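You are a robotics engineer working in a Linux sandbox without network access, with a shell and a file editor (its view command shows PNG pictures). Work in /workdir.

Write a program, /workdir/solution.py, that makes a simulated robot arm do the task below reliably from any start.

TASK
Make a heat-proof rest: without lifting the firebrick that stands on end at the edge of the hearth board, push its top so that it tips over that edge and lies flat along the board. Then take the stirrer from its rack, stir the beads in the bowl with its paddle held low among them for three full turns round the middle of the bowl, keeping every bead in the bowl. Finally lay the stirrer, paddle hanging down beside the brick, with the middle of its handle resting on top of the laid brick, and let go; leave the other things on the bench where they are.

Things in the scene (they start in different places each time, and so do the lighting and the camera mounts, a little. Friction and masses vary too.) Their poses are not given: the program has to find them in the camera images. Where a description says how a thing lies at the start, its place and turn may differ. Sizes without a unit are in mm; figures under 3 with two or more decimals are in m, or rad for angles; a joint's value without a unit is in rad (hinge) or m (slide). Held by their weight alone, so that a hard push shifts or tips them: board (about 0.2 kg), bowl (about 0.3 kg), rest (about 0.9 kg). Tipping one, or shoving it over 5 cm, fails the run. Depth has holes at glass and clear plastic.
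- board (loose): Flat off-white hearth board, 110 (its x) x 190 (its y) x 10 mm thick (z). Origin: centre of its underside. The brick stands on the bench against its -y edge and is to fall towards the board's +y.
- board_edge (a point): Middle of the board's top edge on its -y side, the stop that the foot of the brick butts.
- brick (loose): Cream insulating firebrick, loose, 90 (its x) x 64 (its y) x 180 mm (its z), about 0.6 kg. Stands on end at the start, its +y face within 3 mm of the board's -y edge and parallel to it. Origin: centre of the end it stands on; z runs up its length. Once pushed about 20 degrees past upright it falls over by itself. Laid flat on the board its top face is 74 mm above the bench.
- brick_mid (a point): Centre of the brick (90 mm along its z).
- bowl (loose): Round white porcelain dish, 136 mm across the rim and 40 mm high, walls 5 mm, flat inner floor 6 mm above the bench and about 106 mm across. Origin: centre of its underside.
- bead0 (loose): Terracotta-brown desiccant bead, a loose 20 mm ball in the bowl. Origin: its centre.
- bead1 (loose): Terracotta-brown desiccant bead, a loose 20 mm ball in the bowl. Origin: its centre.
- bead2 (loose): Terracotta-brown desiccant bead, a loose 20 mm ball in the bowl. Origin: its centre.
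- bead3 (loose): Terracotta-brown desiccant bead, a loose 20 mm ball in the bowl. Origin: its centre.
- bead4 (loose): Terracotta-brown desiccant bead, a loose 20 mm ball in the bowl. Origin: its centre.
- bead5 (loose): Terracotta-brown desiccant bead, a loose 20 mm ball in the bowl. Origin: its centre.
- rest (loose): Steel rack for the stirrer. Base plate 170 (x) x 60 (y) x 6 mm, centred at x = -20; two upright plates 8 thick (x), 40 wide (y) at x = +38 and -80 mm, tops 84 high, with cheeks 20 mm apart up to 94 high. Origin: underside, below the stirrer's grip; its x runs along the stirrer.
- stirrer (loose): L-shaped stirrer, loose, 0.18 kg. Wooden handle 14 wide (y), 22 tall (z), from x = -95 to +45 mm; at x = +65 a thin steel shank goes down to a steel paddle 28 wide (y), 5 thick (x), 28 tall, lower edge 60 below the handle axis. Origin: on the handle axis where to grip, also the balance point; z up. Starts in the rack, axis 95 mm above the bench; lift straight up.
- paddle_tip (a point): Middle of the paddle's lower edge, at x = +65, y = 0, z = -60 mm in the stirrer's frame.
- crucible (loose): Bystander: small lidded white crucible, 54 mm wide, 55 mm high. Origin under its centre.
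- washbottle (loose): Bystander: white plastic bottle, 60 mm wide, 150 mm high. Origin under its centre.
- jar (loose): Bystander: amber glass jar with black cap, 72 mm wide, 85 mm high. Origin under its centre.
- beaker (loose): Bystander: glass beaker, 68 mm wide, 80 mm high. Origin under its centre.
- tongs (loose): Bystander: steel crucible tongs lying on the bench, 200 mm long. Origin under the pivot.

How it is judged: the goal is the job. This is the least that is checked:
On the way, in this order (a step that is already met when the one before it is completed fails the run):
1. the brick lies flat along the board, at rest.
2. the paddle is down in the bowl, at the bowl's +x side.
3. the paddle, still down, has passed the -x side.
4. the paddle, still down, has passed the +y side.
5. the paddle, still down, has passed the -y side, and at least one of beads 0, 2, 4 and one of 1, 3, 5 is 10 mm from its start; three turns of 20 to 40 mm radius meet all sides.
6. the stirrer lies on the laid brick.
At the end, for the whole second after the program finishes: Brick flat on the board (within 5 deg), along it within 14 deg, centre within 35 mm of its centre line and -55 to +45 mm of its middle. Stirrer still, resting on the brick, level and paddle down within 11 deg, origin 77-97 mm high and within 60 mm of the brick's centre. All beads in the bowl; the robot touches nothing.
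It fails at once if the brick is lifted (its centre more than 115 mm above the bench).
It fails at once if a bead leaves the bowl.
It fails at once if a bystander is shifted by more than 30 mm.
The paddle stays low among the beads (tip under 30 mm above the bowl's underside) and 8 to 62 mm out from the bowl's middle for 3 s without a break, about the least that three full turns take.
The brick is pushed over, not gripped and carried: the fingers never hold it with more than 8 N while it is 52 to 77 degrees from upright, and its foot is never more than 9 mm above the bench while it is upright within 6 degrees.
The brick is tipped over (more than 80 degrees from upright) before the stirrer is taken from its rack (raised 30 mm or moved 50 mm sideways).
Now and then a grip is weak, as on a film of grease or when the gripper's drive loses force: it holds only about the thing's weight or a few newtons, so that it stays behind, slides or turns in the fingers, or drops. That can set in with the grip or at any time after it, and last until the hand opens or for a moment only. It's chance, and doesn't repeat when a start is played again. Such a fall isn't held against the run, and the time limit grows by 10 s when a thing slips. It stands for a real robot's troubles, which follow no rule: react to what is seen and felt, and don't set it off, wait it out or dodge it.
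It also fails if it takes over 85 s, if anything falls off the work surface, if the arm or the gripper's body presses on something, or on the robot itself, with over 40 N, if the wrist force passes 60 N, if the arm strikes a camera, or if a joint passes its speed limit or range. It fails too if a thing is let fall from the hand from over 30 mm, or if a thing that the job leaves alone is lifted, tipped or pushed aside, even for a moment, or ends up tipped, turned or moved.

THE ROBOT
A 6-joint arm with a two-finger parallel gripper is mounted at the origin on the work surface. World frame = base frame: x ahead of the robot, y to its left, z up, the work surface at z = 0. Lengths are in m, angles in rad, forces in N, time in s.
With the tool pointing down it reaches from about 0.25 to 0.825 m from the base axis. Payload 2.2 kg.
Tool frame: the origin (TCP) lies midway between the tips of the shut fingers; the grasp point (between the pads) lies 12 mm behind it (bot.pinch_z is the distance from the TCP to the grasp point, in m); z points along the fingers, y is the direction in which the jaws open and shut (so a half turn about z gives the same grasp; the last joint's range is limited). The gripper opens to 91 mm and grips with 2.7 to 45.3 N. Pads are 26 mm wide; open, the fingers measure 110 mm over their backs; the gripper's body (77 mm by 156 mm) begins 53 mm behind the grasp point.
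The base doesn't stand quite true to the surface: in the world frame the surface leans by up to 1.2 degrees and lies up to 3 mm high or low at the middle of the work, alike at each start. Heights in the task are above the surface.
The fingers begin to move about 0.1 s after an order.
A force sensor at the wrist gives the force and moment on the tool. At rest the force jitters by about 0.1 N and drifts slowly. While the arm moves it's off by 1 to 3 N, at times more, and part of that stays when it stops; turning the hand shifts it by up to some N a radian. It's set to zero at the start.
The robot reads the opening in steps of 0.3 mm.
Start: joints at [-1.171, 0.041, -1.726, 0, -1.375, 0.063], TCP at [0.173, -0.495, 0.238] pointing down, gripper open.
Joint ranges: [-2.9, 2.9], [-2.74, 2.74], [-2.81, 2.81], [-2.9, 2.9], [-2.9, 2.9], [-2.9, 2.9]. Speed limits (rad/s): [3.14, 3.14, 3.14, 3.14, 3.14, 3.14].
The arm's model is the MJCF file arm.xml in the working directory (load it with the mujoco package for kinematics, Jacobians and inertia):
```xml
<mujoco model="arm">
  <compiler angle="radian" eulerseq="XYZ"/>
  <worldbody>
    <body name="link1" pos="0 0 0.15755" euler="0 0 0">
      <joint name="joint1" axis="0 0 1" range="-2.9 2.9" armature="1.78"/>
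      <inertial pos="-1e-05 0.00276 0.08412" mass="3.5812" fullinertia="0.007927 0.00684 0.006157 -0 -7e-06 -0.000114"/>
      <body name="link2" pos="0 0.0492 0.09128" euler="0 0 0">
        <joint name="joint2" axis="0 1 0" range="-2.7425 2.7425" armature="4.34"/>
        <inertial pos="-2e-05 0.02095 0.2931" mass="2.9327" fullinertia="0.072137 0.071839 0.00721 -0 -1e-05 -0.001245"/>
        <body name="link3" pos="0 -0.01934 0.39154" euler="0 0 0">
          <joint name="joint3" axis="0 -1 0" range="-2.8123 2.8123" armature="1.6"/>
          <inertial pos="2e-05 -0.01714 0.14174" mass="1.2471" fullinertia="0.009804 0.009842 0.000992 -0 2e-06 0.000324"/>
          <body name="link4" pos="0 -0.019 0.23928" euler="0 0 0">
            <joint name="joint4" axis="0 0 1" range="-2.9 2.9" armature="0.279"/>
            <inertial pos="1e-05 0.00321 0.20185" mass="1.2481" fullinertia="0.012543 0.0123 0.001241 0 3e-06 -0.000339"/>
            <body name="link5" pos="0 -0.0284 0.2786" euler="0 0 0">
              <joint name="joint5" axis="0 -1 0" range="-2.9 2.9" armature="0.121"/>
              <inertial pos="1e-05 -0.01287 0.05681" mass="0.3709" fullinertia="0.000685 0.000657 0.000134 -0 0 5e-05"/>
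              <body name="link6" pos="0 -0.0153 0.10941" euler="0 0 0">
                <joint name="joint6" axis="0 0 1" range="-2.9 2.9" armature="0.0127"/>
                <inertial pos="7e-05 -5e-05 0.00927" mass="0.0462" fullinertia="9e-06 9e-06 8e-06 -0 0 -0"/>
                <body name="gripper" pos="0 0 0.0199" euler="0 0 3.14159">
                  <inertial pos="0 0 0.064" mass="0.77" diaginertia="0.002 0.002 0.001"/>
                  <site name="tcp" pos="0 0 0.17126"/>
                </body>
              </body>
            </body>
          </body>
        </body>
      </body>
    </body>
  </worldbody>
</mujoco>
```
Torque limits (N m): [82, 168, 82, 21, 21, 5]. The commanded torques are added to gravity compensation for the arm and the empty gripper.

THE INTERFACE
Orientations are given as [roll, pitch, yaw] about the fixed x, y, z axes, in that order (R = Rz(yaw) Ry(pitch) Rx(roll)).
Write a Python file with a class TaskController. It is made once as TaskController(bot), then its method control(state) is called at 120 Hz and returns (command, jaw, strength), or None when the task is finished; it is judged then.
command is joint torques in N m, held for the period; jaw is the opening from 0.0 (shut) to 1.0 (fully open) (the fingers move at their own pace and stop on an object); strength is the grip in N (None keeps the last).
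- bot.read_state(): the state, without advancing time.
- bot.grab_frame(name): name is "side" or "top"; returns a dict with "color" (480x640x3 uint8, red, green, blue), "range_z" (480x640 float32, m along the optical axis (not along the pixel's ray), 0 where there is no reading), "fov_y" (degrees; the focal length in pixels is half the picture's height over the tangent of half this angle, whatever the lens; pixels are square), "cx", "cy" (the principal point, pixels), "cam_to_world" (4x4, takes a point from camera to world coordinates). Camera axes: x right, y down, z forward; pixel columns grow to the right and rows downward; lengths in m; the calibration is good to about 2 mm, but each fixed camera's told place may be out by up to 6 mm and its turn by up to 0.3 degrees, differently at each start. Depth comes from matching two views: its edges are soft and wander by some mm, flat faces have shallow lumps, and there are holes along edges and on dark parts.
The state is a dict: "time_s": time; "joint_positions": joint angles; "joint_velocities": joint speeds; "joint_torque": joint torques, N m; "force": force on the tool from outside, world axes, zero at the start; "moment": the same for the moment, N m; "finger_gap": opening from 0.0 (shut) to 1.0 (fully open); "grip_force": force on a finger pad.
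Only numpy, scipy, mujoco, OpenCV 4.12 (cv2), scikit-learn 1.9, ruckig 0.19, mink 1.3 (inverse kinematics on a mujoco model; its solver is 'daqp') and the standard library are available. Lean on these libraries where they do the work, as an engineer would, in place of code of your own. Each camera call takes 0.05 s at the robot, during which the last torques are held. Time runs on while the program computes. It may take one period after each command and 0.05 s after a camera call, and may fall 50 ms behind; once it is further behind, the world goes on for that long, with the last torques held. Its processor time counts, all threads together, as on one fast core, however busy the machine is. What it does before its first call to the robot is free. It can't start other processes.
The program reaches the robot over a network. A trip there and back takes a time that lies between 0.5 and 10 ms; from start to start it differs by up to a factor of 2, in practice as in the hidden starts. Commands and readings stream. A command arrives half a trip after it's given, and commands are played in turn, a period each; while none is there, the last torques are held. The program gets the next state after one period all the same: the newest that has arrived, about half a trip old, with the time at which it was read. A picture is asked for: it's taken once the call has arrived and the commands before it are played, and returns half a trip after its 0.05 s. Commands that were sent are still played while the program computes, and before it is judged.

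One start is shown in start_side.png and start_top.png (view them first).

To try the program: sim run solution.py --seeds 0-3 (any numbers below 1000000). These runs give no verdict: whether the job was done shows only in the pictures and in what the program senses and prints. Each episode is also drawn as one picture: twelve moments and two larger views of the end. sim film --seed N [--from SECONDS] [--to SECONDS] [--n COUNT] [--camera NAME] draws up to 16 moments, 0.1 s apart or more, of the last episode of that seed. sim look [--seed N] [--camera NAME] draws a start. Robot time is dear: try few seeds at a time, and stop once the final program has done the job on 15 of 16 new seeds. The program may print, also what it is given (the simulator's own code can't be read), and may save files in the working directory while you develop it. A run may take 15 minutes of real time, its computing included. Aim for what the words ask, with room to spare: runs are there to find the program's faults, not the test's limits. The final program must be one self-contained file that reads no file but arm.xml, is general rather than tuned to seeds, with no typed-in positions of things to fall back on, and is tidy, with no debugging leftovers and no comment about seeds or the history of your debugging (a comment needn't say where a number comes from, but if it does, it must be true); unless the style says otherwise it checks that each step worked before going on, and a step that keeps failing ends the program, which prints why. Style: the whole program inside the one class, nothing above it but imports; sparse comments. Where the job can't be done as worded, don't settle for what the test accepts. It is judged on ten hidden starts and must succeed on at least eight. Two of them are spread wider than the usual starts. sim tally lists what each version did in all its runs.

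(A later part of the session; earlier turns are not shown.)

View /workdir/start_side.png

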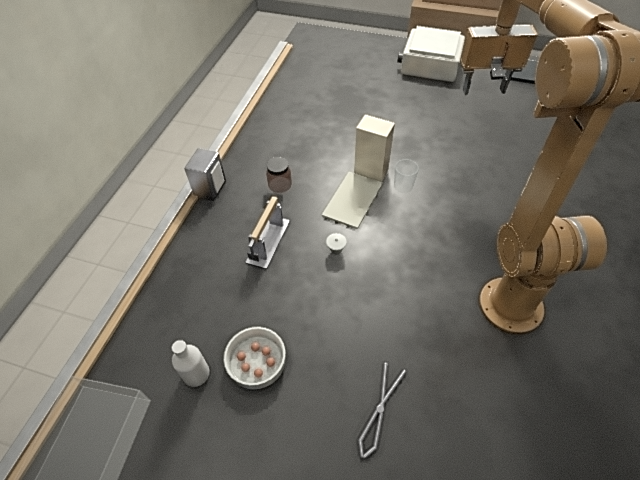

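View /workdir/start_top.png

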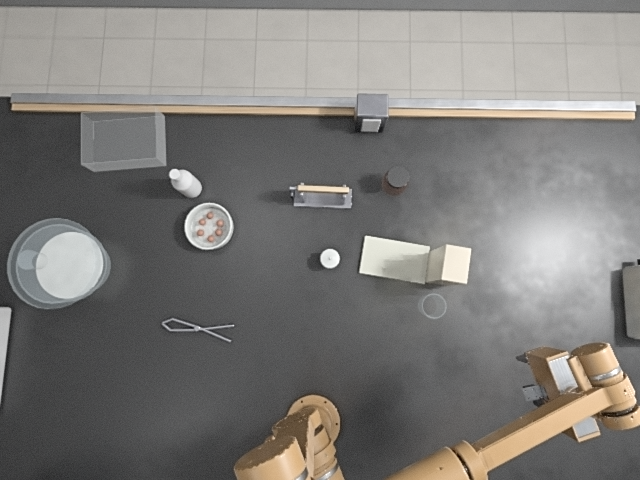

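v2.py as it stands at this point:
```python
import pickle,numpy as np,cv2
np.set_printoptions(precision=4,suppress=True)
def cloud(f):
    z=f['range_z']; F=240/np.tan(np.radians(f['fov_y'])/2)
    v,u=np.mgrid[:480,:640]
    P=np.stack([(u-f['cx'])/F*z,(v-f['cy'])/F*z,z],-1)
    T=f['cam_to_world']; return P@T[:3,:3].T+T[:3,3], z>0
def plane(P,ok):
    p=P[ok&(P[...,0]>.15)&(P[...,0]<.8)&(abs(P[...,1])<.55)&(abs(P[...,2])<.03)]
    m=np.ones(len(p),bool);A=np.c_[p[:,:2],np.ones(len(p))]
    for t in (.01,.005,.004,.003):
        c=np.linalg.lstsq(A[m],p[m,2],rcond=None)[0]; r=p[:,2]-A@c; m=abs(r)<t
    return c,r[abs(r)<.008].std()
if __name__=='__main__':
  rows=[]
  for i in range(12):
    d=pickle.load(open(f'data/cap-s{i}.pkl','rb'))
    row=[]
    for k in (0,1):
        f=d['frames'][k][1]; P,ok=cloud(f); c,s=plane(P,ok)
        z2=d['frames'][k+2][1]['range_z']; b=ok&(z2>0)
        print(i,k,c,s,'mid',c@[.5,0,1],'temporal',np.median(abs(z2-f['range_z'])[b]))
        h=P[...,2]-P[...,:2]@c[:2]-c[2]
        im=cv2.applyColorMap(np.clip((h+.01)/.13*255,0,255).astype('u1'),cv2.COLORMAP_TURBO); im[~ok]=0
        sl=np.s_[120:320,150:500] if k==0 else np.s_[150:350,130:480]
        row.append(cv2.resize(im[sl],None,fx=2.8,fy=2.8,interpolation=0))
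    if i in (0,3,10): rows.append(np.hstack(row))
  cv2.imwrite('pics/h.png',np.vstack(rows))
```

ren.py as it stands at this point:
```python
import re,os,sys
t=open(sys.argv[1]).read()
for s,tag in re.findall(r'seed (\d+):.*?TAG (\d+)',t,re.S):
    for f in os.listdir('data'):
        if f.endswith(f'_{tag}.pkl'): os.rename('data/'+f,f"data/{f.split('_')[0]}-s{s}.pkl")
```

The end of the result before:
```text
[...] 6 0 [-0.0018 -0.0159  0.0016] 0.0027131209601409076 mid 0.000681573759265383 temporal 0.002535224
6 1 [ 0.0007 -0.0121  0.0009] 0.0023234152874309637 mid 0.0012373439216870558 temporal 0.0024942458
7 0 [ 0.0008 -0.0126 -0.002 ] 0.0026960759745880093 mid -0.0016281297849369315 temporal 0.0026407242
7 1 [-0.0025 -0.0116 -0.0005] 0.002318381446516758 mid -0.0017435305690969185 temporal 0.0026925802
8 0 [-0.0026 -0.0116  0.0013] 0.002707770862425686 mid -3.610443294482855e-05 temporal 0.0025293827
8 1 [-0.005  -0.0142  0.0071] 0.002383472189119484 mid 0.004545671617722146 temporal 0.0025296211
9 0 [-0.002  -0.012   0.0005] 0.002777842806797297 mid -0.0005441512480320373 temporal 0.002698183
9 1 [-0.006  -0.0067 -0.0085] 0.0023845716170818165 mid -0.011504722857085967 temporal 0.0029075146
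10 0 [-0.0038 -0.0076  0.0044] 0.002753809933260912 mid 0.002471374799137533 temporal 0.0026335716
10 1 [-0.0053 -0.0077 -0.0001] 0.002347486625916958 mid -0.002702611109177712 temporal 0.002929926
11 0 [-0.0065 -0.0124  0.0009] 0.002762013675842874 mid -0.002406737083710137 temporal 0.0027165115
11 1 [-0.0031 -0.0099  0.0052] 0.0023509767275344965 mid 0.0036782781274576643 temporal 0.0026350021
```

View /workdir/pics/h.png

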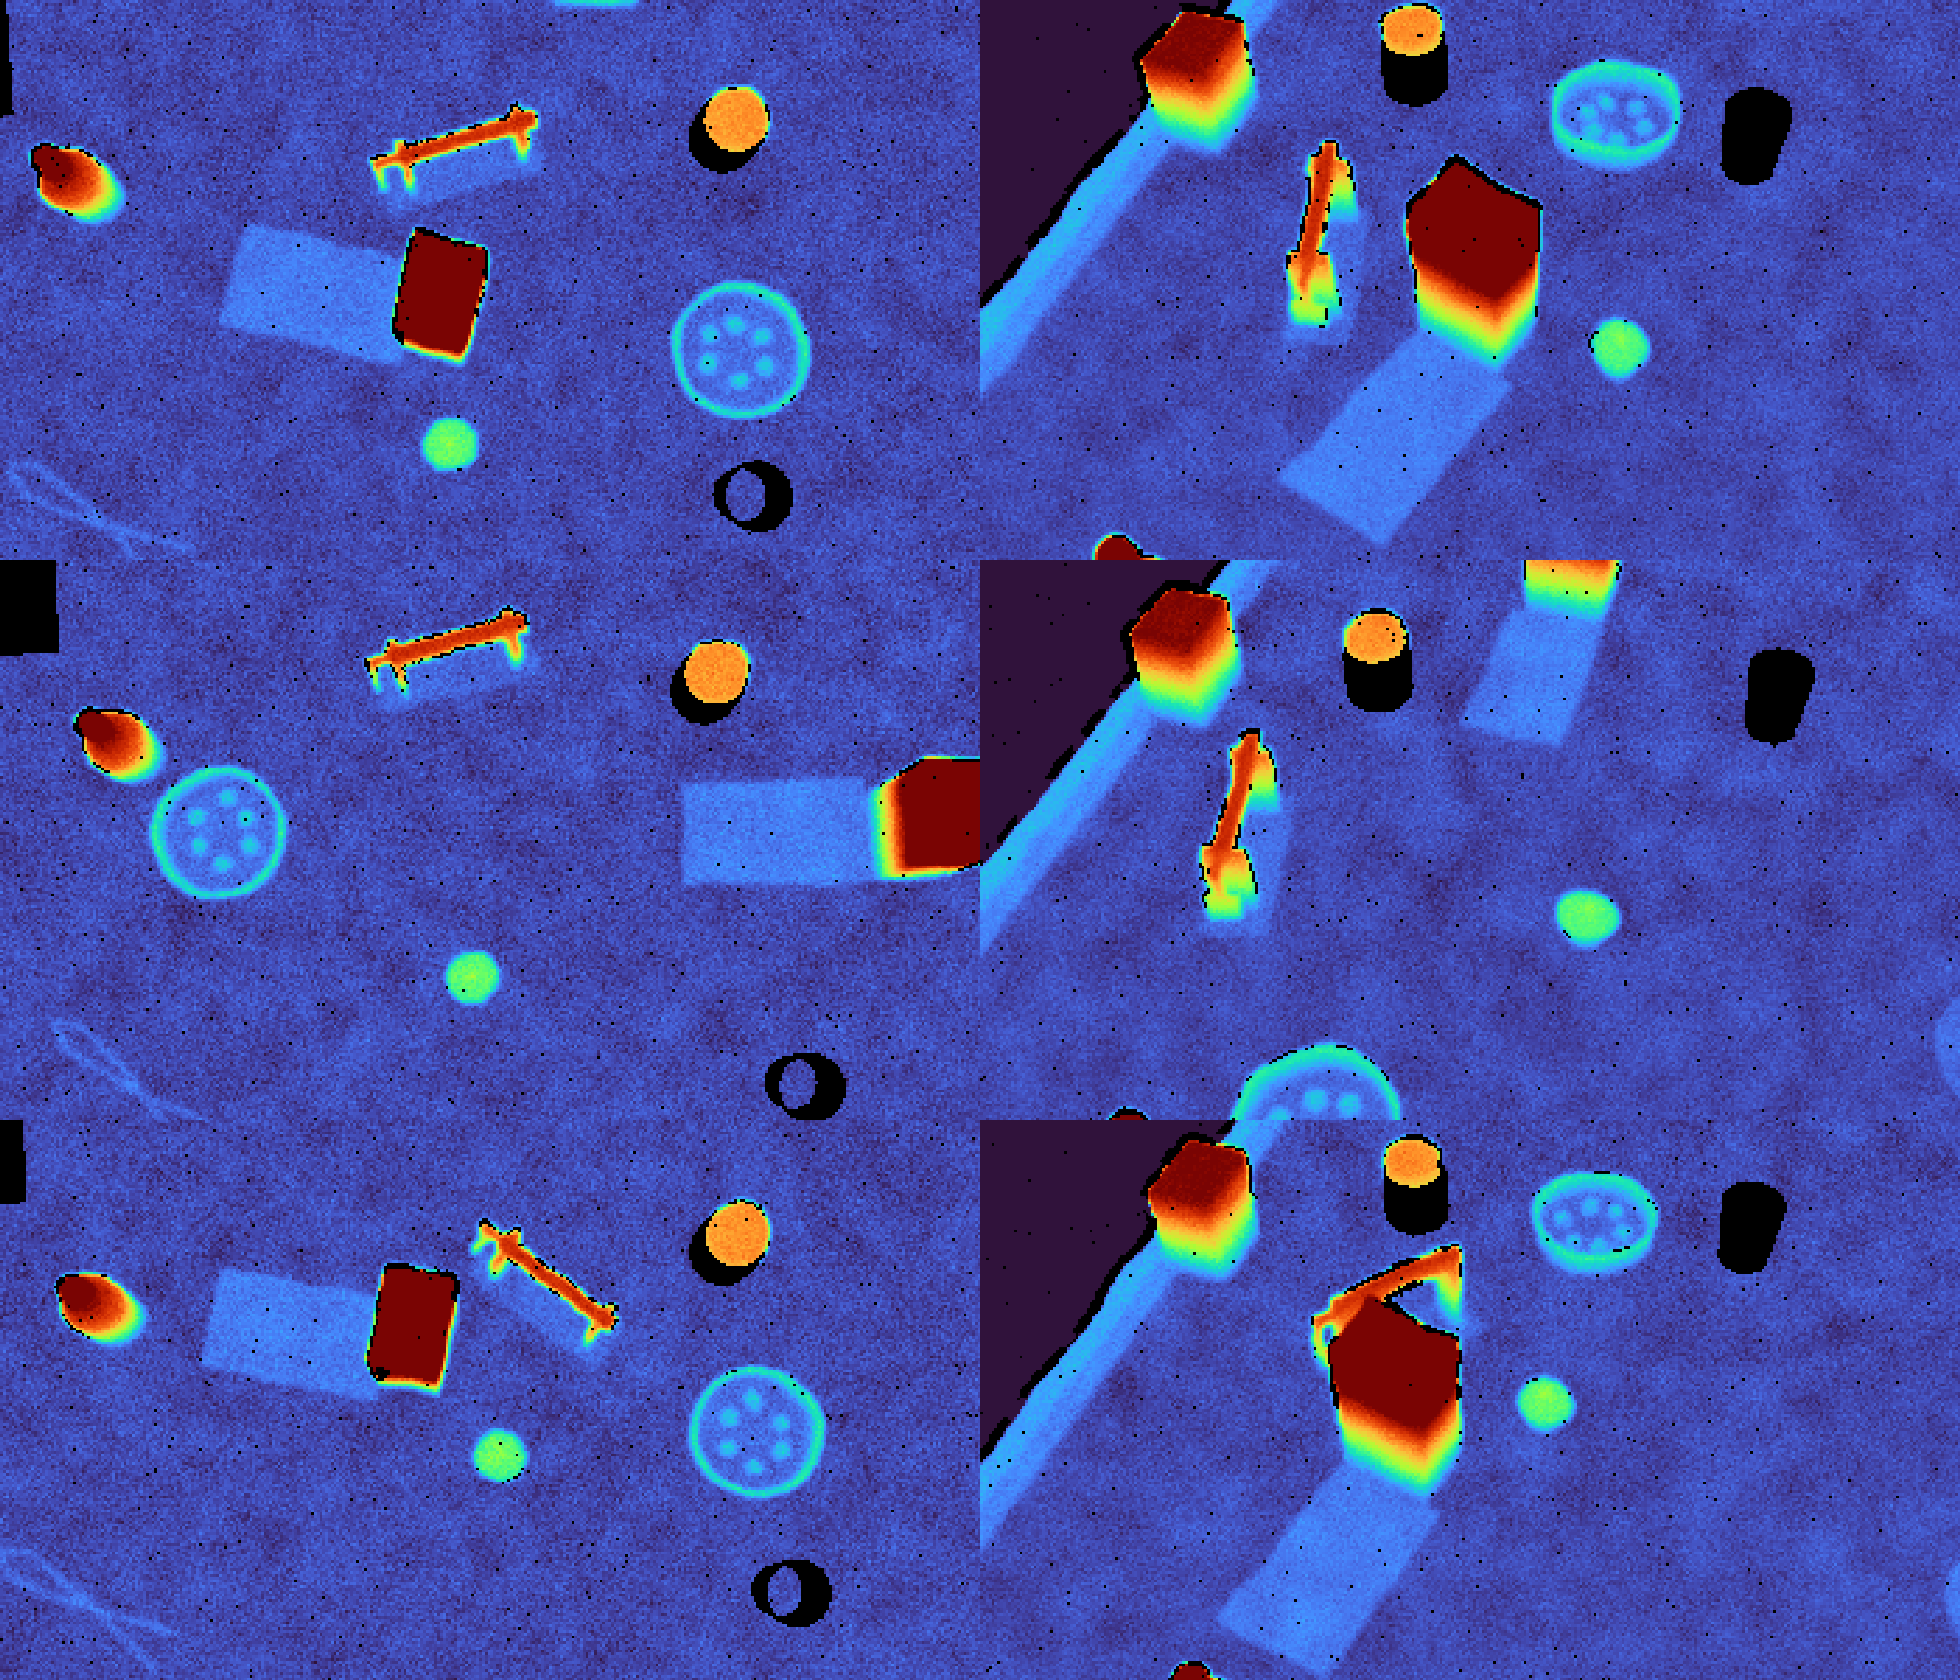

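```bash
cd /workdir; cat > v3.py <<'E'
from v2 import *
rows=[]
for i in (1,10):
    d=pickle.load(open(f'data/cap-s{i}.pkl','rb'))
    r1=[];r2=[]
    for k,p in ((0,(0,0,0)),(1,(0,0,0)),(1,(.173,-.495,.29)),(0,(.64,.05,.08)),(1,(.64,.05,.08))):
        f=d['frames'][k][1]; P,ok=cloud(f); c,s=plane(P,ok)
        T=f['cam_to_world'];q=(np.array(p)-T[:3,3])@T[:3,:3];F=240/np.tan(np.radians(f['fov_y'])/2)
        u,v=int(q[0]/q[2]*F+f['cx']),int(q[1]/q[2]*F+f['cy'])
        sl=np.s_[v-48:v+48,u-48:u+48]
        h=P[...,2]-P[...,:2]@c[:2]-c[2]
        im=cv2.applyColorMap(np.clip((h+.01)/(.06 if p[2]==0 else .13 if p[2]<.1 else .4)*255,0,255).astype('u1'),cv2.COLORMAP_TURBO); im[~ok]=0
        r1.append(cv2.resize(f['color'][sl][...,::-1],None,fx=4,fy=4,interpolation=cv2.INTER_CUBIC))
        r2.append(cv2.resize(im[sl],None,fx=4,fy=4,interpolation=0))
    rows+=[np.hstack(r1),np.hstack(r2)]
cv2.imwrite('pics/h.png',np.vstack(rows))
E
python v3.py
```

View /workdir/pics/h.png

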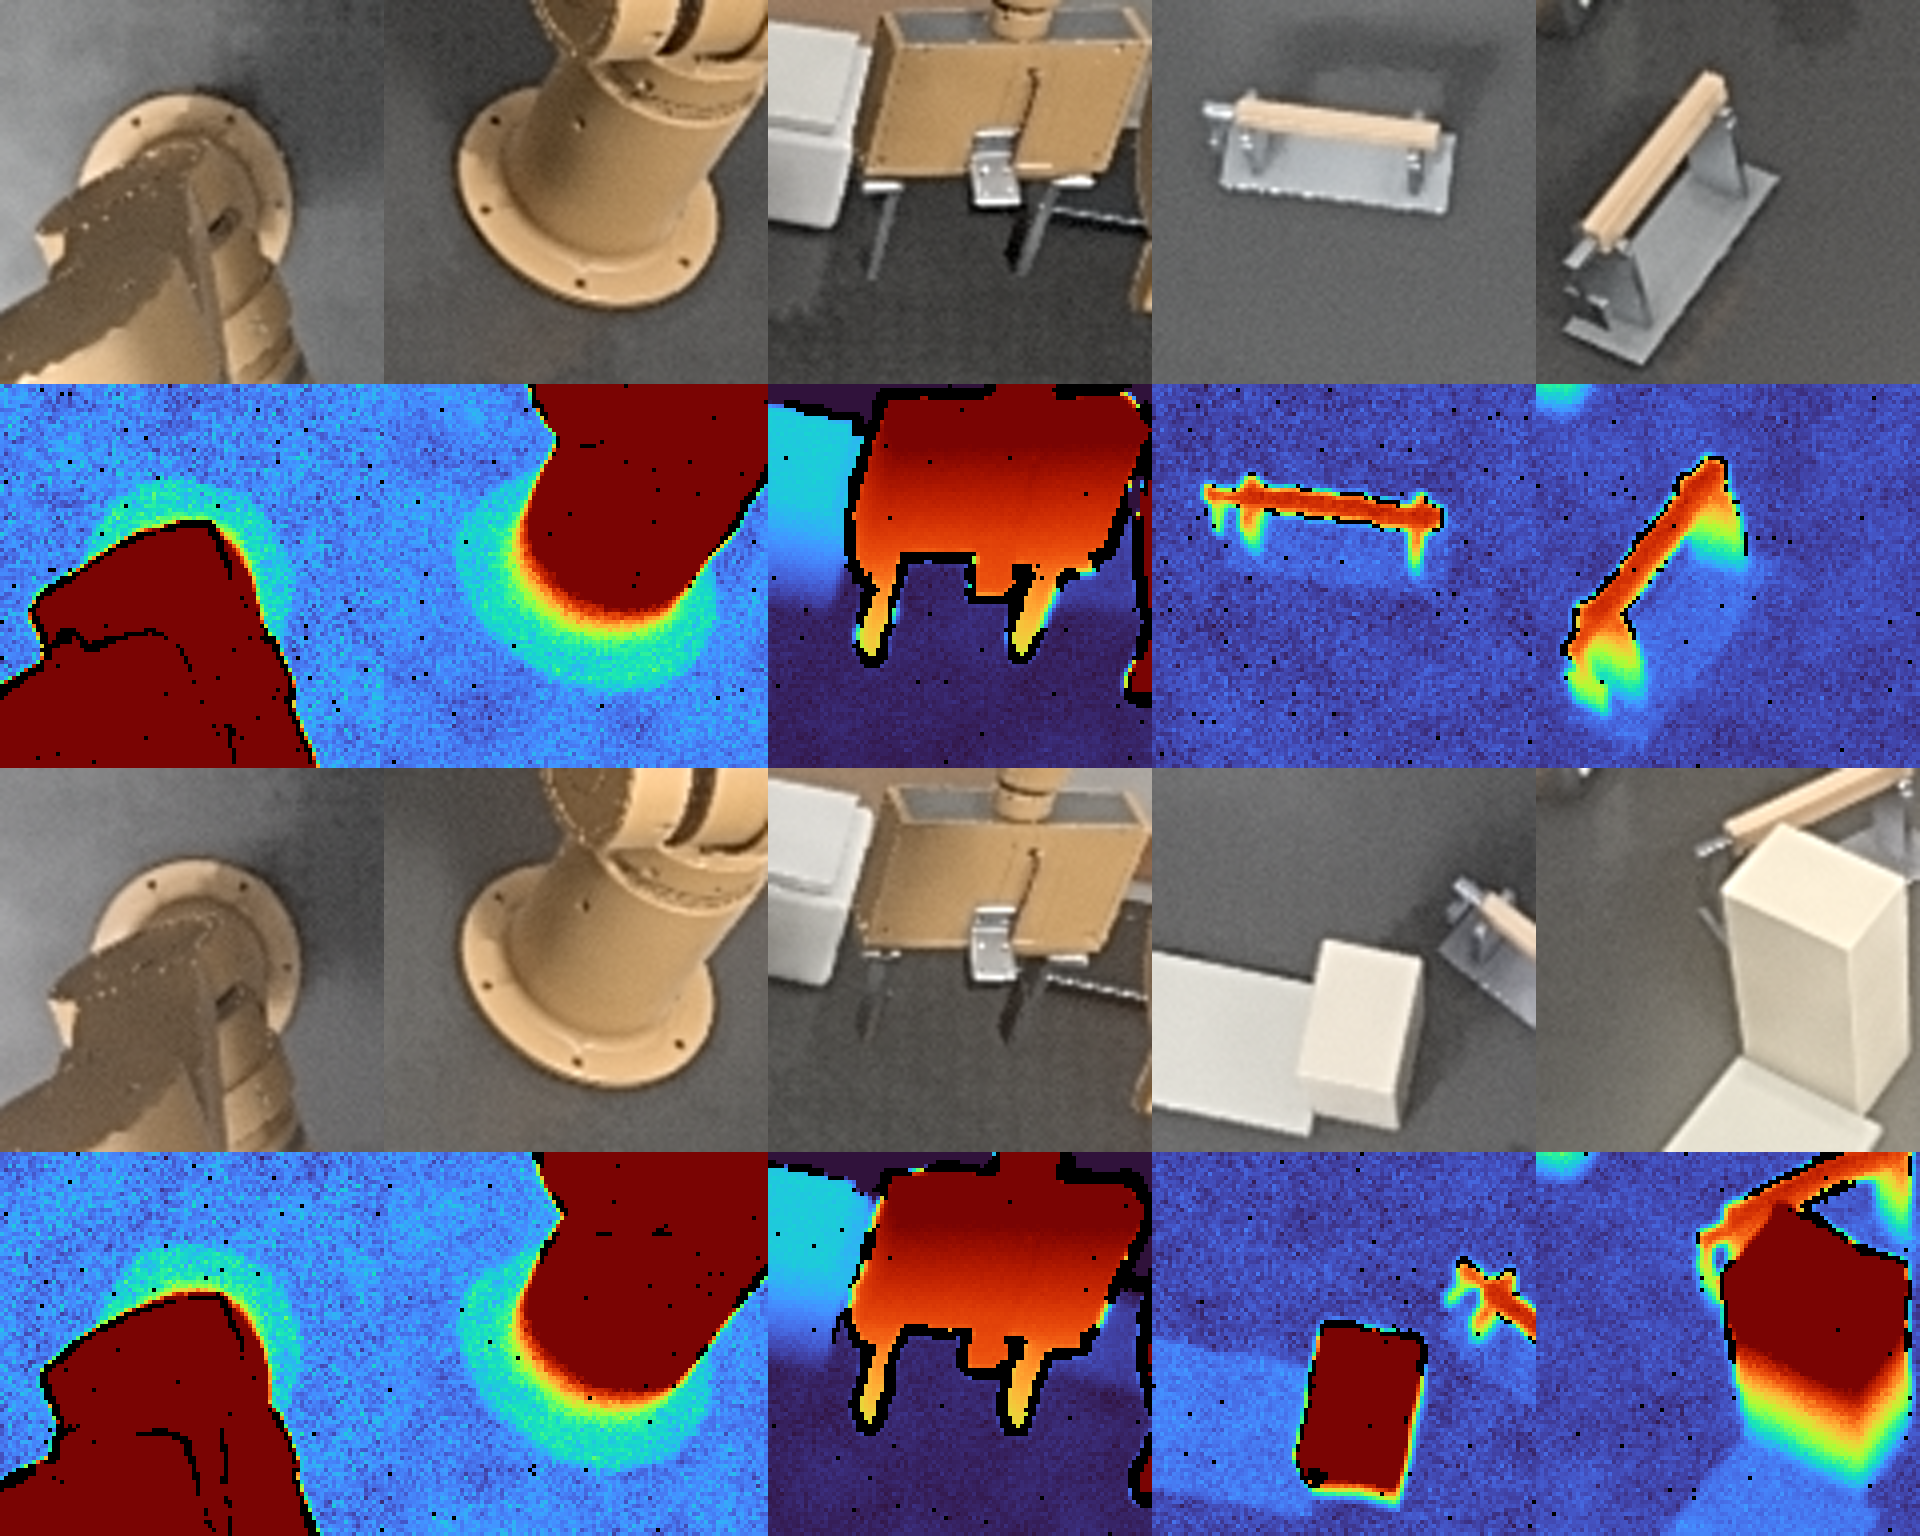

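```bash
cd /workdir; cat > v4.py <<'E'
from v2 import *
import mujoco
from scipy.spatial.transform import Rotation as Ro
from scipy.optimize import least_squares
from scipy import ndimage as ni
m=mujoco.MjModel.from_xml_path('arm.xml');dd=mujoco.MjData(m)
def proj(f,T,p):
    q=(p-T[:3,3])@T[:3,:3];F=240/np.tan(np.radians(f['fov_y'])/2)
    return q[...,1]/q[...,2]*F+f['cy'],q[...,0]/q[...,2]*F+f['cx']
def circ(p):
    r=least_squares(lambda x:np.hypot(*(p-x[:2]).T)-x[2],[*p.mean(0),.07],loss='soft_l1',f_scale=.001)
    return r.x
G=[]
for i in range(12):
    d=pickle.load(open(f'data/cap-s{i}.pkl','rb'))
    dd.qpos[:]=d['state']['joint_positions'];mujoco.mj_forward(m,dd)
    out=[]
    for k in (0,1):
        fs=[x[1] for x in d['frames'][k::2]];f=dict(fs[0])
        Z=np.array([x['range_z'] for x in fs]);f['range_z']=Z.sum(0)/np.maximum((Z>0).sum(0),1)
        col=np.mean([x['color'] for x in fs],0)
        P,ok=cloud(f); c,s=plane(P,ok)
        g=(P[ok]-dd.site_xpos[0])@dd.site_xmat[0].reshape(3,3);G.append(g[(abs(g[:,:2])<.15).all(1)&(g[:,2]>-.28)&(g[:,2]<.02)])
        n=np.r_[-c[:2],1];n/=np.linalg.norm(n)
        B=np.eye(4);B[:3,:3]=Ro.from_rotvec(np.cross(n,[0,0,1])).as_matrix();B[2,3]=-c[2]
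        T=B@f['cam_to_world'];P=P@B[:3,:3].T+B[:3,3]
        r=np.hypot(P[...,0],P[...,1]);hf=np.median(P[...,2][ok&(r<.072)&(r>.06)&(P[...,2]<.03)])
        a=np.radians(np.arange(0,360,3));rr=np.arange(.06,.1,.0005)
        pts=np.stack([np.outer(np.cos(a),rr),np.outer(np.sin(a),rr),np.zeros((len(a),len(rr)))],-1)
        facing=(np.c_[np.cos(a),np.sin(a)]@T[:2,3])>.08
        pts[...,2]=np.where(facing,0.002,.012)[:,None]
        vu=proj(f,T,pts)
        ch=ni.map_coordinates(col[...,0]-col[...,2],vu,order=1);hh=ni.map_coordinates(P[...,2],vu,order=0)
        gr=-ni.gaussian_filter1d(ch,2,axis=1,order=1);j=gr.argmax(1)
        good=(np.median(hh[:,10:20],axis=1)<.03)&(np.median(hh[:,-20:],axis=1)<.01)&(gr.max(1)>1.5)
        e=pts[np.arange(len(a)),j][good][:,:2];fl=circ(e)
        # bowl rim
        w=ok&(P[...,0]>.25)&(P[...,0]<.8)&(abs(P[...,1])<.5)
        L,nn=ni.label(w&(P[...,2]>.026),np.ones((3,3)));best=None
        for l in range(1,nn+1):
            q=P[L==l]
            if len(q)>100:
                q=q[(q[:,2]>.029)&(q[:,2]<.046)]
                if len(q)<80: continue
                x=circ(q[:,:2]);sc=(abs(np.hypot(*(q[:,:2]-x[:2]).T)-.065)<.006).sum()
                if best is None or sc>best[0]:best=(sc,x)
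        q=P[w&(abs(P[...,2]-.18)<.008)];rc=cv2.minAreaRect((q[:,:2]*1000).astype('f4'))
        out.append((fl,best[1],np.array(rc[0])/1000))
        print(i,k,'s %.4f hf %.4f'%(s,hf),good.sum(),(fl*1000).round(1),(best[1]*1000).round(1),np.round(rc[1],1),round(rc[2],1),np.median(q[:,2]).round(4))
    a,b=out
    print('     raw',((a[1]-b[1])[:2]*1e3).round(1),((a[2]-b[2])*1e3).round(1),'ref',((a[1]-a[0]-b[1]+b[0])[:2]*1e3).round(1),((a[2]-a[0][:2]-b[2]+b[0][:2])*1e3).round(1))
print(dd.site_xmat[0].reshape(3,3))
G=np.vstack(G);im=np.zeros((600,1800),'u1')
for k,(a,b,ob) in enumerate(((0,2,.28),(1,2,.28),(0,1,.15))):
    im[np.clip(((G[:,b]+ob)*2000).astype(int),0,599),k*600+((G[:,a]+.15)*2000).astype(int)]=255
im[60::100,:1200]=100;im[::100,1200:]=100;im[:,::100]=100
cv2.imwrite('pics/h.png',im)
E
python v4.py
```

View /workdir/pics/h.png

```text
0 0 s 0.0019 hf 0.0076 61 [ 5.4  3.  74.5] [ 479.4 -288.8   64.5] [61.4 88.5] 74.9 0.1795
0 1 s 0.0016 hf 0.0078 86 [-2.2  2.2 74.1] [ 473.3 -287.1   64.6] [65.6 92.8] 73.8 0.1793
     raw [ 6.1 -1.7] [ 7.9 -1.5] ref [-1.6 -2.6] [ 0.2 -2.3]
1 0 s 0.0019 hf 0.0062 66 [-4.7  9.2 75.3] [560.1 367.8  64.4] [86.2 64.6] 13.0 0.1802
1 1 s 0.0018 hf 0.0082 87 [-0.8  0.6 73.7] [561.5 358.   64.6] [83.7 70.7] 13.7 0.1787
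     raw [-1.4  9.8] [0.6 9.3] ref [2.6 1.1] [4.6 0.7]
2 0 s 0.0019 hf 0.0076 59 [ 7.4  1.  74.7] [ 500.1 -176.3   63.7] [57.6 85.9] 79.6 0.1794
2 1 s 0.0017 hf 0.0089 85 [10.8  7.5 74.2] [560.6 -99.1 121.3] [63.1 90.7] 79.2 0.1783
     raw [-60.5 -77.3] [-1.9 -8.8] ref [-57.1 -70.8] [ 1.5 -2.4]
3 0 s 0.0019 hf 0.0079 63 [ 1.3 -3.6 75.1] [534.8 269.2  64.2] [64.3 85.3] 89.9 0.1792
3 1 s 0.0018 hf 0.0080 86 [ 1.1  0.7 74.3] [533.9 273.7  64.7] [84.9 74.4] 4.1 0.1799
     raw [ 0.9 -4.5] [1.4 1.1] ref [ 0.6 -0.2] [1.1 5.4]
4 0 s 0.0019 hf 0.0075 64 [-4.9  2.7 75.6] [ 593.9 -288.5   64.8] [64.6 89.1] 81.4 0.1803
4 1 s 0.0017 hf 0.0078 85 [-1.  -3.7 74.1] [ 599.1 -288.3   64.9] [64.4 92.1] 77.4 0.1803
     raw [-5.2 -0.1] [-4.4 -1.3] ref [-1.3 -6.5] [-0.5 -7.6]
5 0 s 0.0019 hf 0.0075 65 [-0.9  2.8 75.1] [579.7 164.3  64.1] [62.8 88.2] 83.7 0.1801
5 1 s 0.0018 hf 0.0083 86 [ 0.9  0.3 74.2] [579.7 167.   64.4] [68.3 90.2] 85.9 0.1788
     raw [ 0.  -2.7] [-2.6  0.1] ref [ 1.8 -5.2] [-0.8 -2.4]
6 0 s 0.0019 hf 0.0078 65 [-2.2 -3.7 74.9] [ 635.  -116.    64.7] [57.  87.7] 89.1 0.1798
6 1 s 0.0017 hf 0.0084 85 [ 0.5  2.8 74.1] [633.1 114.1  60.6] [65.6 90.5] 86.0 0.1796
     raw [   1.9 -230. ] [-1.2 -5.6] ref [   4.6 -223.5] [1.5 1. ]
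7 0 s 0.0019 hf 0.0073 64 [-0.8 -3.  75.3] [584.8 279.7  64.6] [65.7 86.9] 82.3 0.1797
7 1 s 0.0017 hf 0.0085 85 [ 1.8 -0.5 74.4] [587.3 287.1  64.3] [67.5 92. ] 78.5 0.1796
     raw [-2.4 -7.4] [-2.3 -2.6] ref [ 0.2 -5. ] [ 0.3 -0.2]
8 0 s 0.0019 hf 0.0085 65 [ 0.  -1.8 75.3] [ 551.1 -222.6   64.4] [82.6 63.1] 7.6 0.1798
8 1 s 0.0017 hf 0.0078 67 [-1.8 -3.6 73.6] [ 544.8 -220.8   64.7] [84.2 64.7] 8.6 0.179
     raw [ 6.3 -1.8] [ 3.3 -0.1] ref [ 4.4 -3.6] [ 1.4 -1.9]
9 0 s 0.0020 hf 0.0078 59 [ 7.   3.9 75. ] [545.4 278.2  64.4] [83.1 63. ] 6.0 0.1794
9 1 s 0.0018 hf 0.0074 85 [ 1.1  2.6 74.4] [536.9 283.6  64.6] [81.8 70.3] 6.9 0.1799
     raw [ 8.5 -5.4] [0.1 0.1] ref [ 2.6 -6.7] [-5.8 -1.2]
10 0 s 0.0019 hf 0.0083 64 [ 1.2  1.8 74.7] [ 502.6 -314.9   64. ] [59.4 89.4] 82.6 0.1797
10 1 s 0.0017 hf 0.0086 83 [-1.5  7.2 74.1] [ 500.  -306.4   64. ] [65.  91.2] 77.5 0.1791
     raw [ 2.7 -8.6] [  1.4 -10.2] ref [-0.1 -3.2] [-1.4 -4.9]
11 0 s 0.0019 hf 0.0064 67 [-5.8 -1.5 73.8] [ 447.4 -239.7   64.7] [63.5 85.7] 74.9 0.1804
11 1 s 0.0017 hf 0.0080 86 [ 5.3 -0.5 73.9] [ 457.5 -236.4   64. ] [64.7 89.2] 77.7 0.1797
     raw [-10.   -3.3] [-10.  -4.] ref [ 1.1 -2.3] [ 1.1 -3.1]
[[ 0.3305 -0.9438 -0.0006]
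 [-0.9438 -0.3305  0.0016]
 [-0.0017  0.0001 -1.    ]]
```

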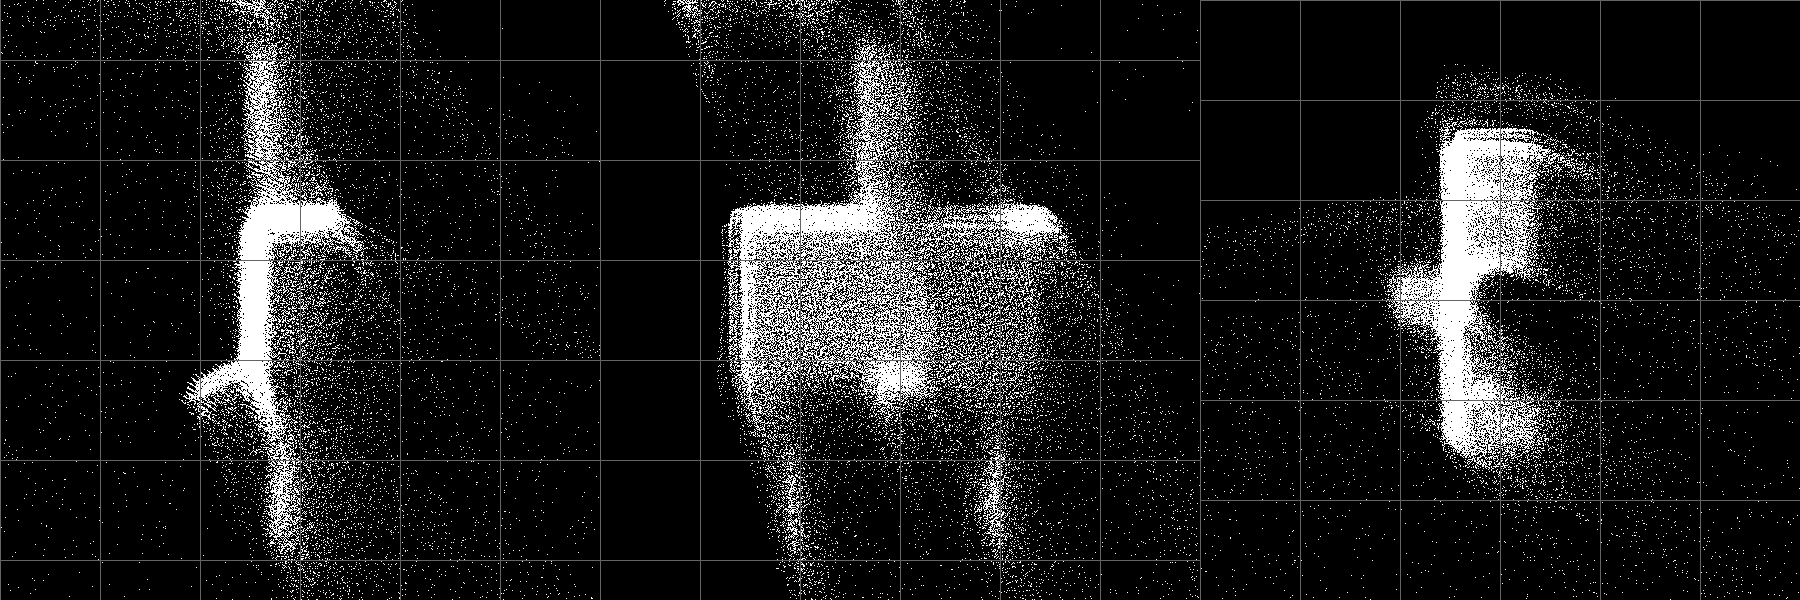

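```bash
cd /workdir; cat > ident.py <<'E'
import numpy as np, pickle, mujoco
class TaskController:
    def __init__(s, bot):
        s.m=mujoco.MjModel.from_xml_path('arm.xml');s.d=mujoco.MjData(s.m);s.bot=bot;s.log=[];s.q0=None;s.I=np.zeros(6);s.k=0
    def control(s,st):
        q,v=st['joint_positions'],st['joint_velocities']
        if s.q0 is None: s.q0=q.copy();s.t0=st['time_s']
        t=st['time_s']-s.t0
        A=np.array([.15,-.08,.1,.15,.15,.5]);w=2*np.pi/8*np.array([2,3,4,3,2,3])
        on=t<8
        qd=s.q0+A*(1-np.cos(w*t))*on;vd=A*w*np.sin(w*t)*on;ad=A*w*w*np.cos(w*t)*on
        s.d.qpos[:]=q;mujoco.mj_forward(s.m,s.d);M=np.zeros((6,6))
        for i in range(6): mujoco.mj_mulM(s.m,s.d,M[i],np.eye(6)[i])
        s.I+=M@(qd-q)*576*4/120
        tau=M@(ad+576*(qd-q)+38*(vd-v))+s.I
        s.log.append(np.r_[t,q,v,qd,vd,tau,M@ad,st['force'],st['moment'],st['joint_torque']-s.d.qfrc_bias,st['finger_gap'],st['grip_force']])
        if t>9:
            tag=int(abs(q[3])*1e9)%100000;pickle.dump(np.array(s.log),open(f'data/id_{tag}.pkl','wb'));print('TAG',tag);return None
        return tau,(0. if 1<t<5 else 1.),30
E
sim run ident.py --seeds 0-1 | tee id.log; python ren.py id.log; cat > a.py <<'E'
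import pickle,numpy as np
np.set_printoptions(precision=3,suppress=True,linewidth=160)
for s in (0,1):
    L=pickle.load(open(f'data/id-s{s}.pkl','rb'));t=L[:,0];q,v,qd,vd,tau,ff=[L[:,1+6*i:7+6*i] for i in range(6)]
    print('dt',np.unique(np.diff(t).round(3),return_counts=True));print('err mrad',abs(qd-q).max(0)*1e3,(qd-q).std(0)*1e3,(qd-q)[-1]*1e3,'v end',v[-40:].std(0))
    for j in range(6):
        m=abs(v[:,j])>.04;A=np.c_[np.sign(v[m,j]),v[m,j],np.ones(m.sum()),ff[m,j]];c=np.linalg.lstsq(A,tau[m,j],rcond=None)[0];print(j,c,(A@c-tau[m,j]).std())
    print(L[::60,[0,37,38,39,40,41,42,-2,-1]])
print(L[115:260:8,[0,-2,-1]].T)
E
python a.py
```

```bash
cd /workdir; cat > v5.py <<'E'
from v2 import *
from scipy import ndimage as ni
# straightness of the rail, and mean plane residual
for k in (0,1):
  acc=[]
  for i in range(12):
    d=pickle.load(open(f'data/cap-s{i}.pkl','rb'));f=d['frames'][k][1];P,ok=cloud(f);c,s=plane(P,ok)
    h=P[...,2]-P[...,:2]@c[:2]-c[2];acc.append(np.where(ok&(abs(h)<.012),h,np.nan))
    col=f['color'].astype(float);w=ok&(P[...,0]>.8)&(P[...,0]<1.1)&(h>-.02)&(h<.1)&(col[...,0]-col[...,2]>30)
    v,u=np.nonzero(w);p=np.c_[u,v].astype(float);m=p.mean(0);V=np.linalg.svd(p-m,full_matrices=False)[2]
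    if V[1]@(m-[320,240])<0:V[1]*=-1
    a,b=((p-m)@V.T).T;print(k,i,'k1 ~',round(np.polyfit(a,b,2)[0]/(V[1]@(m-[320,240]))*430**2,4))
  A=np.nanmean(np.array(acc).reshape(12,6,80,8,80),axis=(0,2,4));print((A*1e3).round(1))
E
python v5.py 2>/dev/null
```

```text
seed 0: ran (10.32 s)
  peaks (forces smoothed over 0.04 s; joint_speed as a share of its limit): {'wrist_N': 1.22, 'joint_speed': 0.41}
  printed:
    TAG 46964
seed 1: ran (10.32 s)
  peaks (forces smoothed over 0.04 s; joint_speed as a share of its limit): {'wrist_N': 1.21, 'joint_speed': 0.41}
  printed:
    TAG 22016
seed 0 drawn, picture: /workdir/pics/film_14_0.png
seed 1 drawn, picture: /workdir/pics/film_14_1.png
2 run
dt (array([0.008]), array([1081]))
err mrad [ 5.195  5.417 10.294 13.953 27.88  76.019] [ 1.241  1.655  3.903  4.725  7.532 31.501] [ 0.115 -0.076  0.191  0.983  0.786 14.821] v end [0.    0.    0.001 0.    0.    0.   ]
0 [3.639 1.835 0.004 1.056] 0.1630054828021678
1 [ 9.249  2.25  -0.03   1.123] 0.524087067494114
2 [ 8.45  -2.228 -0.02   1.345] 0.5372778090720193
3 [ 1.501  0.481 -0.002  1.391] 0.07687998210075409
4 [ 1.546  0.47  -0.008  1.295] 0.06203074107045734
5 [ 0.371  0.185 -0.001  2.031] 0.013722045698804431
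[[ 0.     0.     0.     0.    -0.    -0.001  0.     0.999  0.   ]
 [ 0.5    0.434 -0.3   -0.049  0.052  0.108 -0.003  0.999  0.   ]
 [ 1.     1.953 -0.902  0.31   0.126  0.222 -0.009  0.999  0.   ]
 [ 1.5    2.398  0.033  1.28   0.138  0.245  0.022  0.589  0.   ]
 [ 2.     0.89  -0.039 -0.492  0.16   0.226  0.006  0.015  0.   ]
 [ 2.5   -0.758 -0.172 -1.674  0.196  0.185 -0.003  0.004  0.   ]
 [ 3.    -0.612 -1.535 -0.305  0.174  0.157 -0.01   0.004  0.   ]
 [ 3.5    2.205 -0.523 -0.506  0.068  0.151 -0.008  0.004  0.   ]
 [ 4.     1.709 -1.431  0.561 -0.009  0.165 -0.017  0.004  0.   ]
 [ 4.5    1.655 -0.874 -0.339  0.05   0.151 -0.007  0.004  0.   ]
 [ 5.     0.603 -0.802 -0.486  0.175  0.159 -0.002  0.004  0.   ]
 [ 5.5   -1.49  -0.965 -1.198  0.167  0.195 -0.016  0.429  0.   ]
 [ 6.     1.661  0.614 -0.138  0.149  0.225  0.005  0.988  0.   ]
 [ 6.5    0.716 -1.362  0.455  0.132  0.257 -0.004  0.999  0.   ]
 [ 7.     2.071 -1.105  1.665  0.137  0.212 -0.005  0.999  0.   ]
 [ 7.5    0.482 -0.037 -0.087  0.069  0.091 -0.003  0.999  0.   ]
 [ 8.    -0.603  0.14  -0.495  0.012  0.026  0.004  0.999  0.   ]
 [ 8.5    0.002  0.152  0.084  0.001  0.002 -0.002  0.999  0.   ]
 [ 9.    -0.093  0.098  0.095  0.001 -0.005  0.001  0.999  0.   ]]
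dt (array([0.008]), array([1081]))
err mrad [ 5.153  5.46  10.325 13.91  27.856 76.06 ] [ 1.242  1.656  3.902  4.724  7.533 31.5  ] [ 0.076 -0.1    0.29   1.028  0.765 14.859] v end [0. 0. 0. 0. 0. 0.]
0 [3.641 1.826 0.005 1.059] 0.1624944686717714
1 [ 9.262  2.169 -0.03   1.125] 0.5346953975754569
2 [ 8.447 -2.219 -0.022  1.345] 0.5389126324779941
3 [ 1.5    0.486 -0.001  1.39 ] 0.07645407751029679
4 [ 1.545  0.474 -0.007  1.3  ] 0.06230811180960921
5 [ 0.371  0.185 -0.001  2.031] 0.013735382100728185
[[ 0.     0.     0.     0.     0.007  0.005  0.003  0.999  0.   ]
 [ 0.5   -1.027  1.177  0.778  0.062  0.128 -0.022  0.999  0.   ]
 [ 1.    -2.103 -0.244  1.548  0.165  0.293 -0.041  0.999  0.   ]
 [ 1.5   -2.124  0.477  0.276  0.175  0.317 -0.011  0.589  0.   ]
 [ 2.    -0.897  0.735 -0.382  0.154  0.244 -0.007  0.015  0.   ]
 [ 2.5    0.602  1.473  0.35   0.17   0.14   0.005  0.004  0.   ]
 [ 3.    -0.92   0.2    0.62   0.155  0.135  0.004  0.004  0.   ]
 [ 3.5   -2.291  0.029 -0.209  0.092  0.211 -0.024  0.004  0.   ]
 [ 4.    -2.679  0.188 -0.648  0.056  0.266 -0.016  0.004  0.   ]
 [ 4.5   -1.822  0.583  0.824  0.082  0.203 -0.036  0.004  0.   ]
 [ 5.    -1.083 -0.036  1.586  0.143  0.14  -0.007  0.004  0.   ]
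 [ 5.5   -0.217  0.124  0.228  0.154  0.144  0.005  0.429  0.   ]
 [ 6.    -1.779 -0.533  0.405  0.142  0.225 -0.02   0.988  0.   ]
 [ 6.5   -1.837 -0.273 -0.396  0.16   0.328 -0.032  0.999  0.   ]
 [ 7.    -2.427 -0.017  0.652  0.154  0.281 -0.039  0.999  0.   ]
 [ 7.5   -0.718 -0.937  1.267  0.07   0.131 -0.01   0.999  0.   ]
 [ 8.    -0.098  0.289 -0.326  0.009  0.027  0.008  0.999  0.   ]
 [ 8.5    0.382  0.11   0.22  -0.006  0.001  0.011  0.999  0.   ]
 [ 9.     0.258  0.057  0.277 -0.006 -0.003  0.01   0.999  0.   ]]
[[0.958 1.025 1.092 1.158 1.225 1.292 1.358 1.425 1.492 1.558 1.625 1.692 1.758 1.825 1.892 1.958 2.025 2.092 2.158]
 [0.999 0.999 0.999 0.981 0.914 0.84  0.759 0.677 0.596 0.514 0.437 0.355 0.274 0.192 0.111 0.037 0.007 0.004 0.004]
 [0.    0.    0.    0.    0.    0.    0.    0.    0.    0.    0.    0.    0.    0.    0.    0.    0.    0.    0.   ]]
```

```text
0 0 k1 ~ -0.0007
0 1 k1 ~ 0.0041
0 2 k1 ~ 0.0013
0 3 k1 ~ 0.0013
0 4 k1 ~ 0.0036
0 5 k1 ~ 0.0027
0 6 k1 ~ 0.002
0 7 k1 ~ 0.0024
0 8 k1 ~ 0.0019
0 9 k1 ~ 0.0011
0 10 k1 ~ 0.0029
0 11 k1 ~ 0.0019
[[ 5.4  5.9  5.7  nan  nan  nan  nan  nan]
 [ 0.7  3.9  0.7  0.7  0.7  0.6  0.8  0.7]
 [-0.2 -0.2  0.7  1.4  0.5  0.5 -0.1 -0. ]
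 [ 0.  -0.   0.4  0.1  0.3  0.8 -0.   0.1]
 [-0.  -0.1 -0.   0.1  0.1 -0.1  0.   0.3]
 [-0.1 -0.1 -0.1  0.2  0.4 -0.   0.1  0.1]]
1 0 k1 ~ 0.0496
1 1 k1 ~ 0.0549
1 2 k1 ~ 0.0721
1 3 k1 ~ 0.0418
1 4 k1 ~ 0.0484
1 5 k1 ~ 0.0591
1 6 k1 ~ 0.0145
1 7 k1 ~ 0.0455
1 8 k1 ~ 0.0628
1 9 k1 ~ 0.0666
1 10 k1 ~ 0.0582
1 11 k1 ~ 0.0571
[[ 0.  -0.   0.1  0.9  0.2  0.  -1.7  1.8]
 [ 0.1  0.   3.8  0.4 -0.1  0.4  0.5  0.3]
 [ 0.   1.2  1.   0.5  1.2 -0.1  0.2  0.1]
 [-0.6  2.3  0.3  1.6  0.   0.1  1.4  0. ]
 [ 5.5  0.5  0.8  1.   0.2  0.   1.  -0.1]
 [ 8.6 -0.1  0.1  0.2  0.7 -0.1 -0.1 -0.1]]
```

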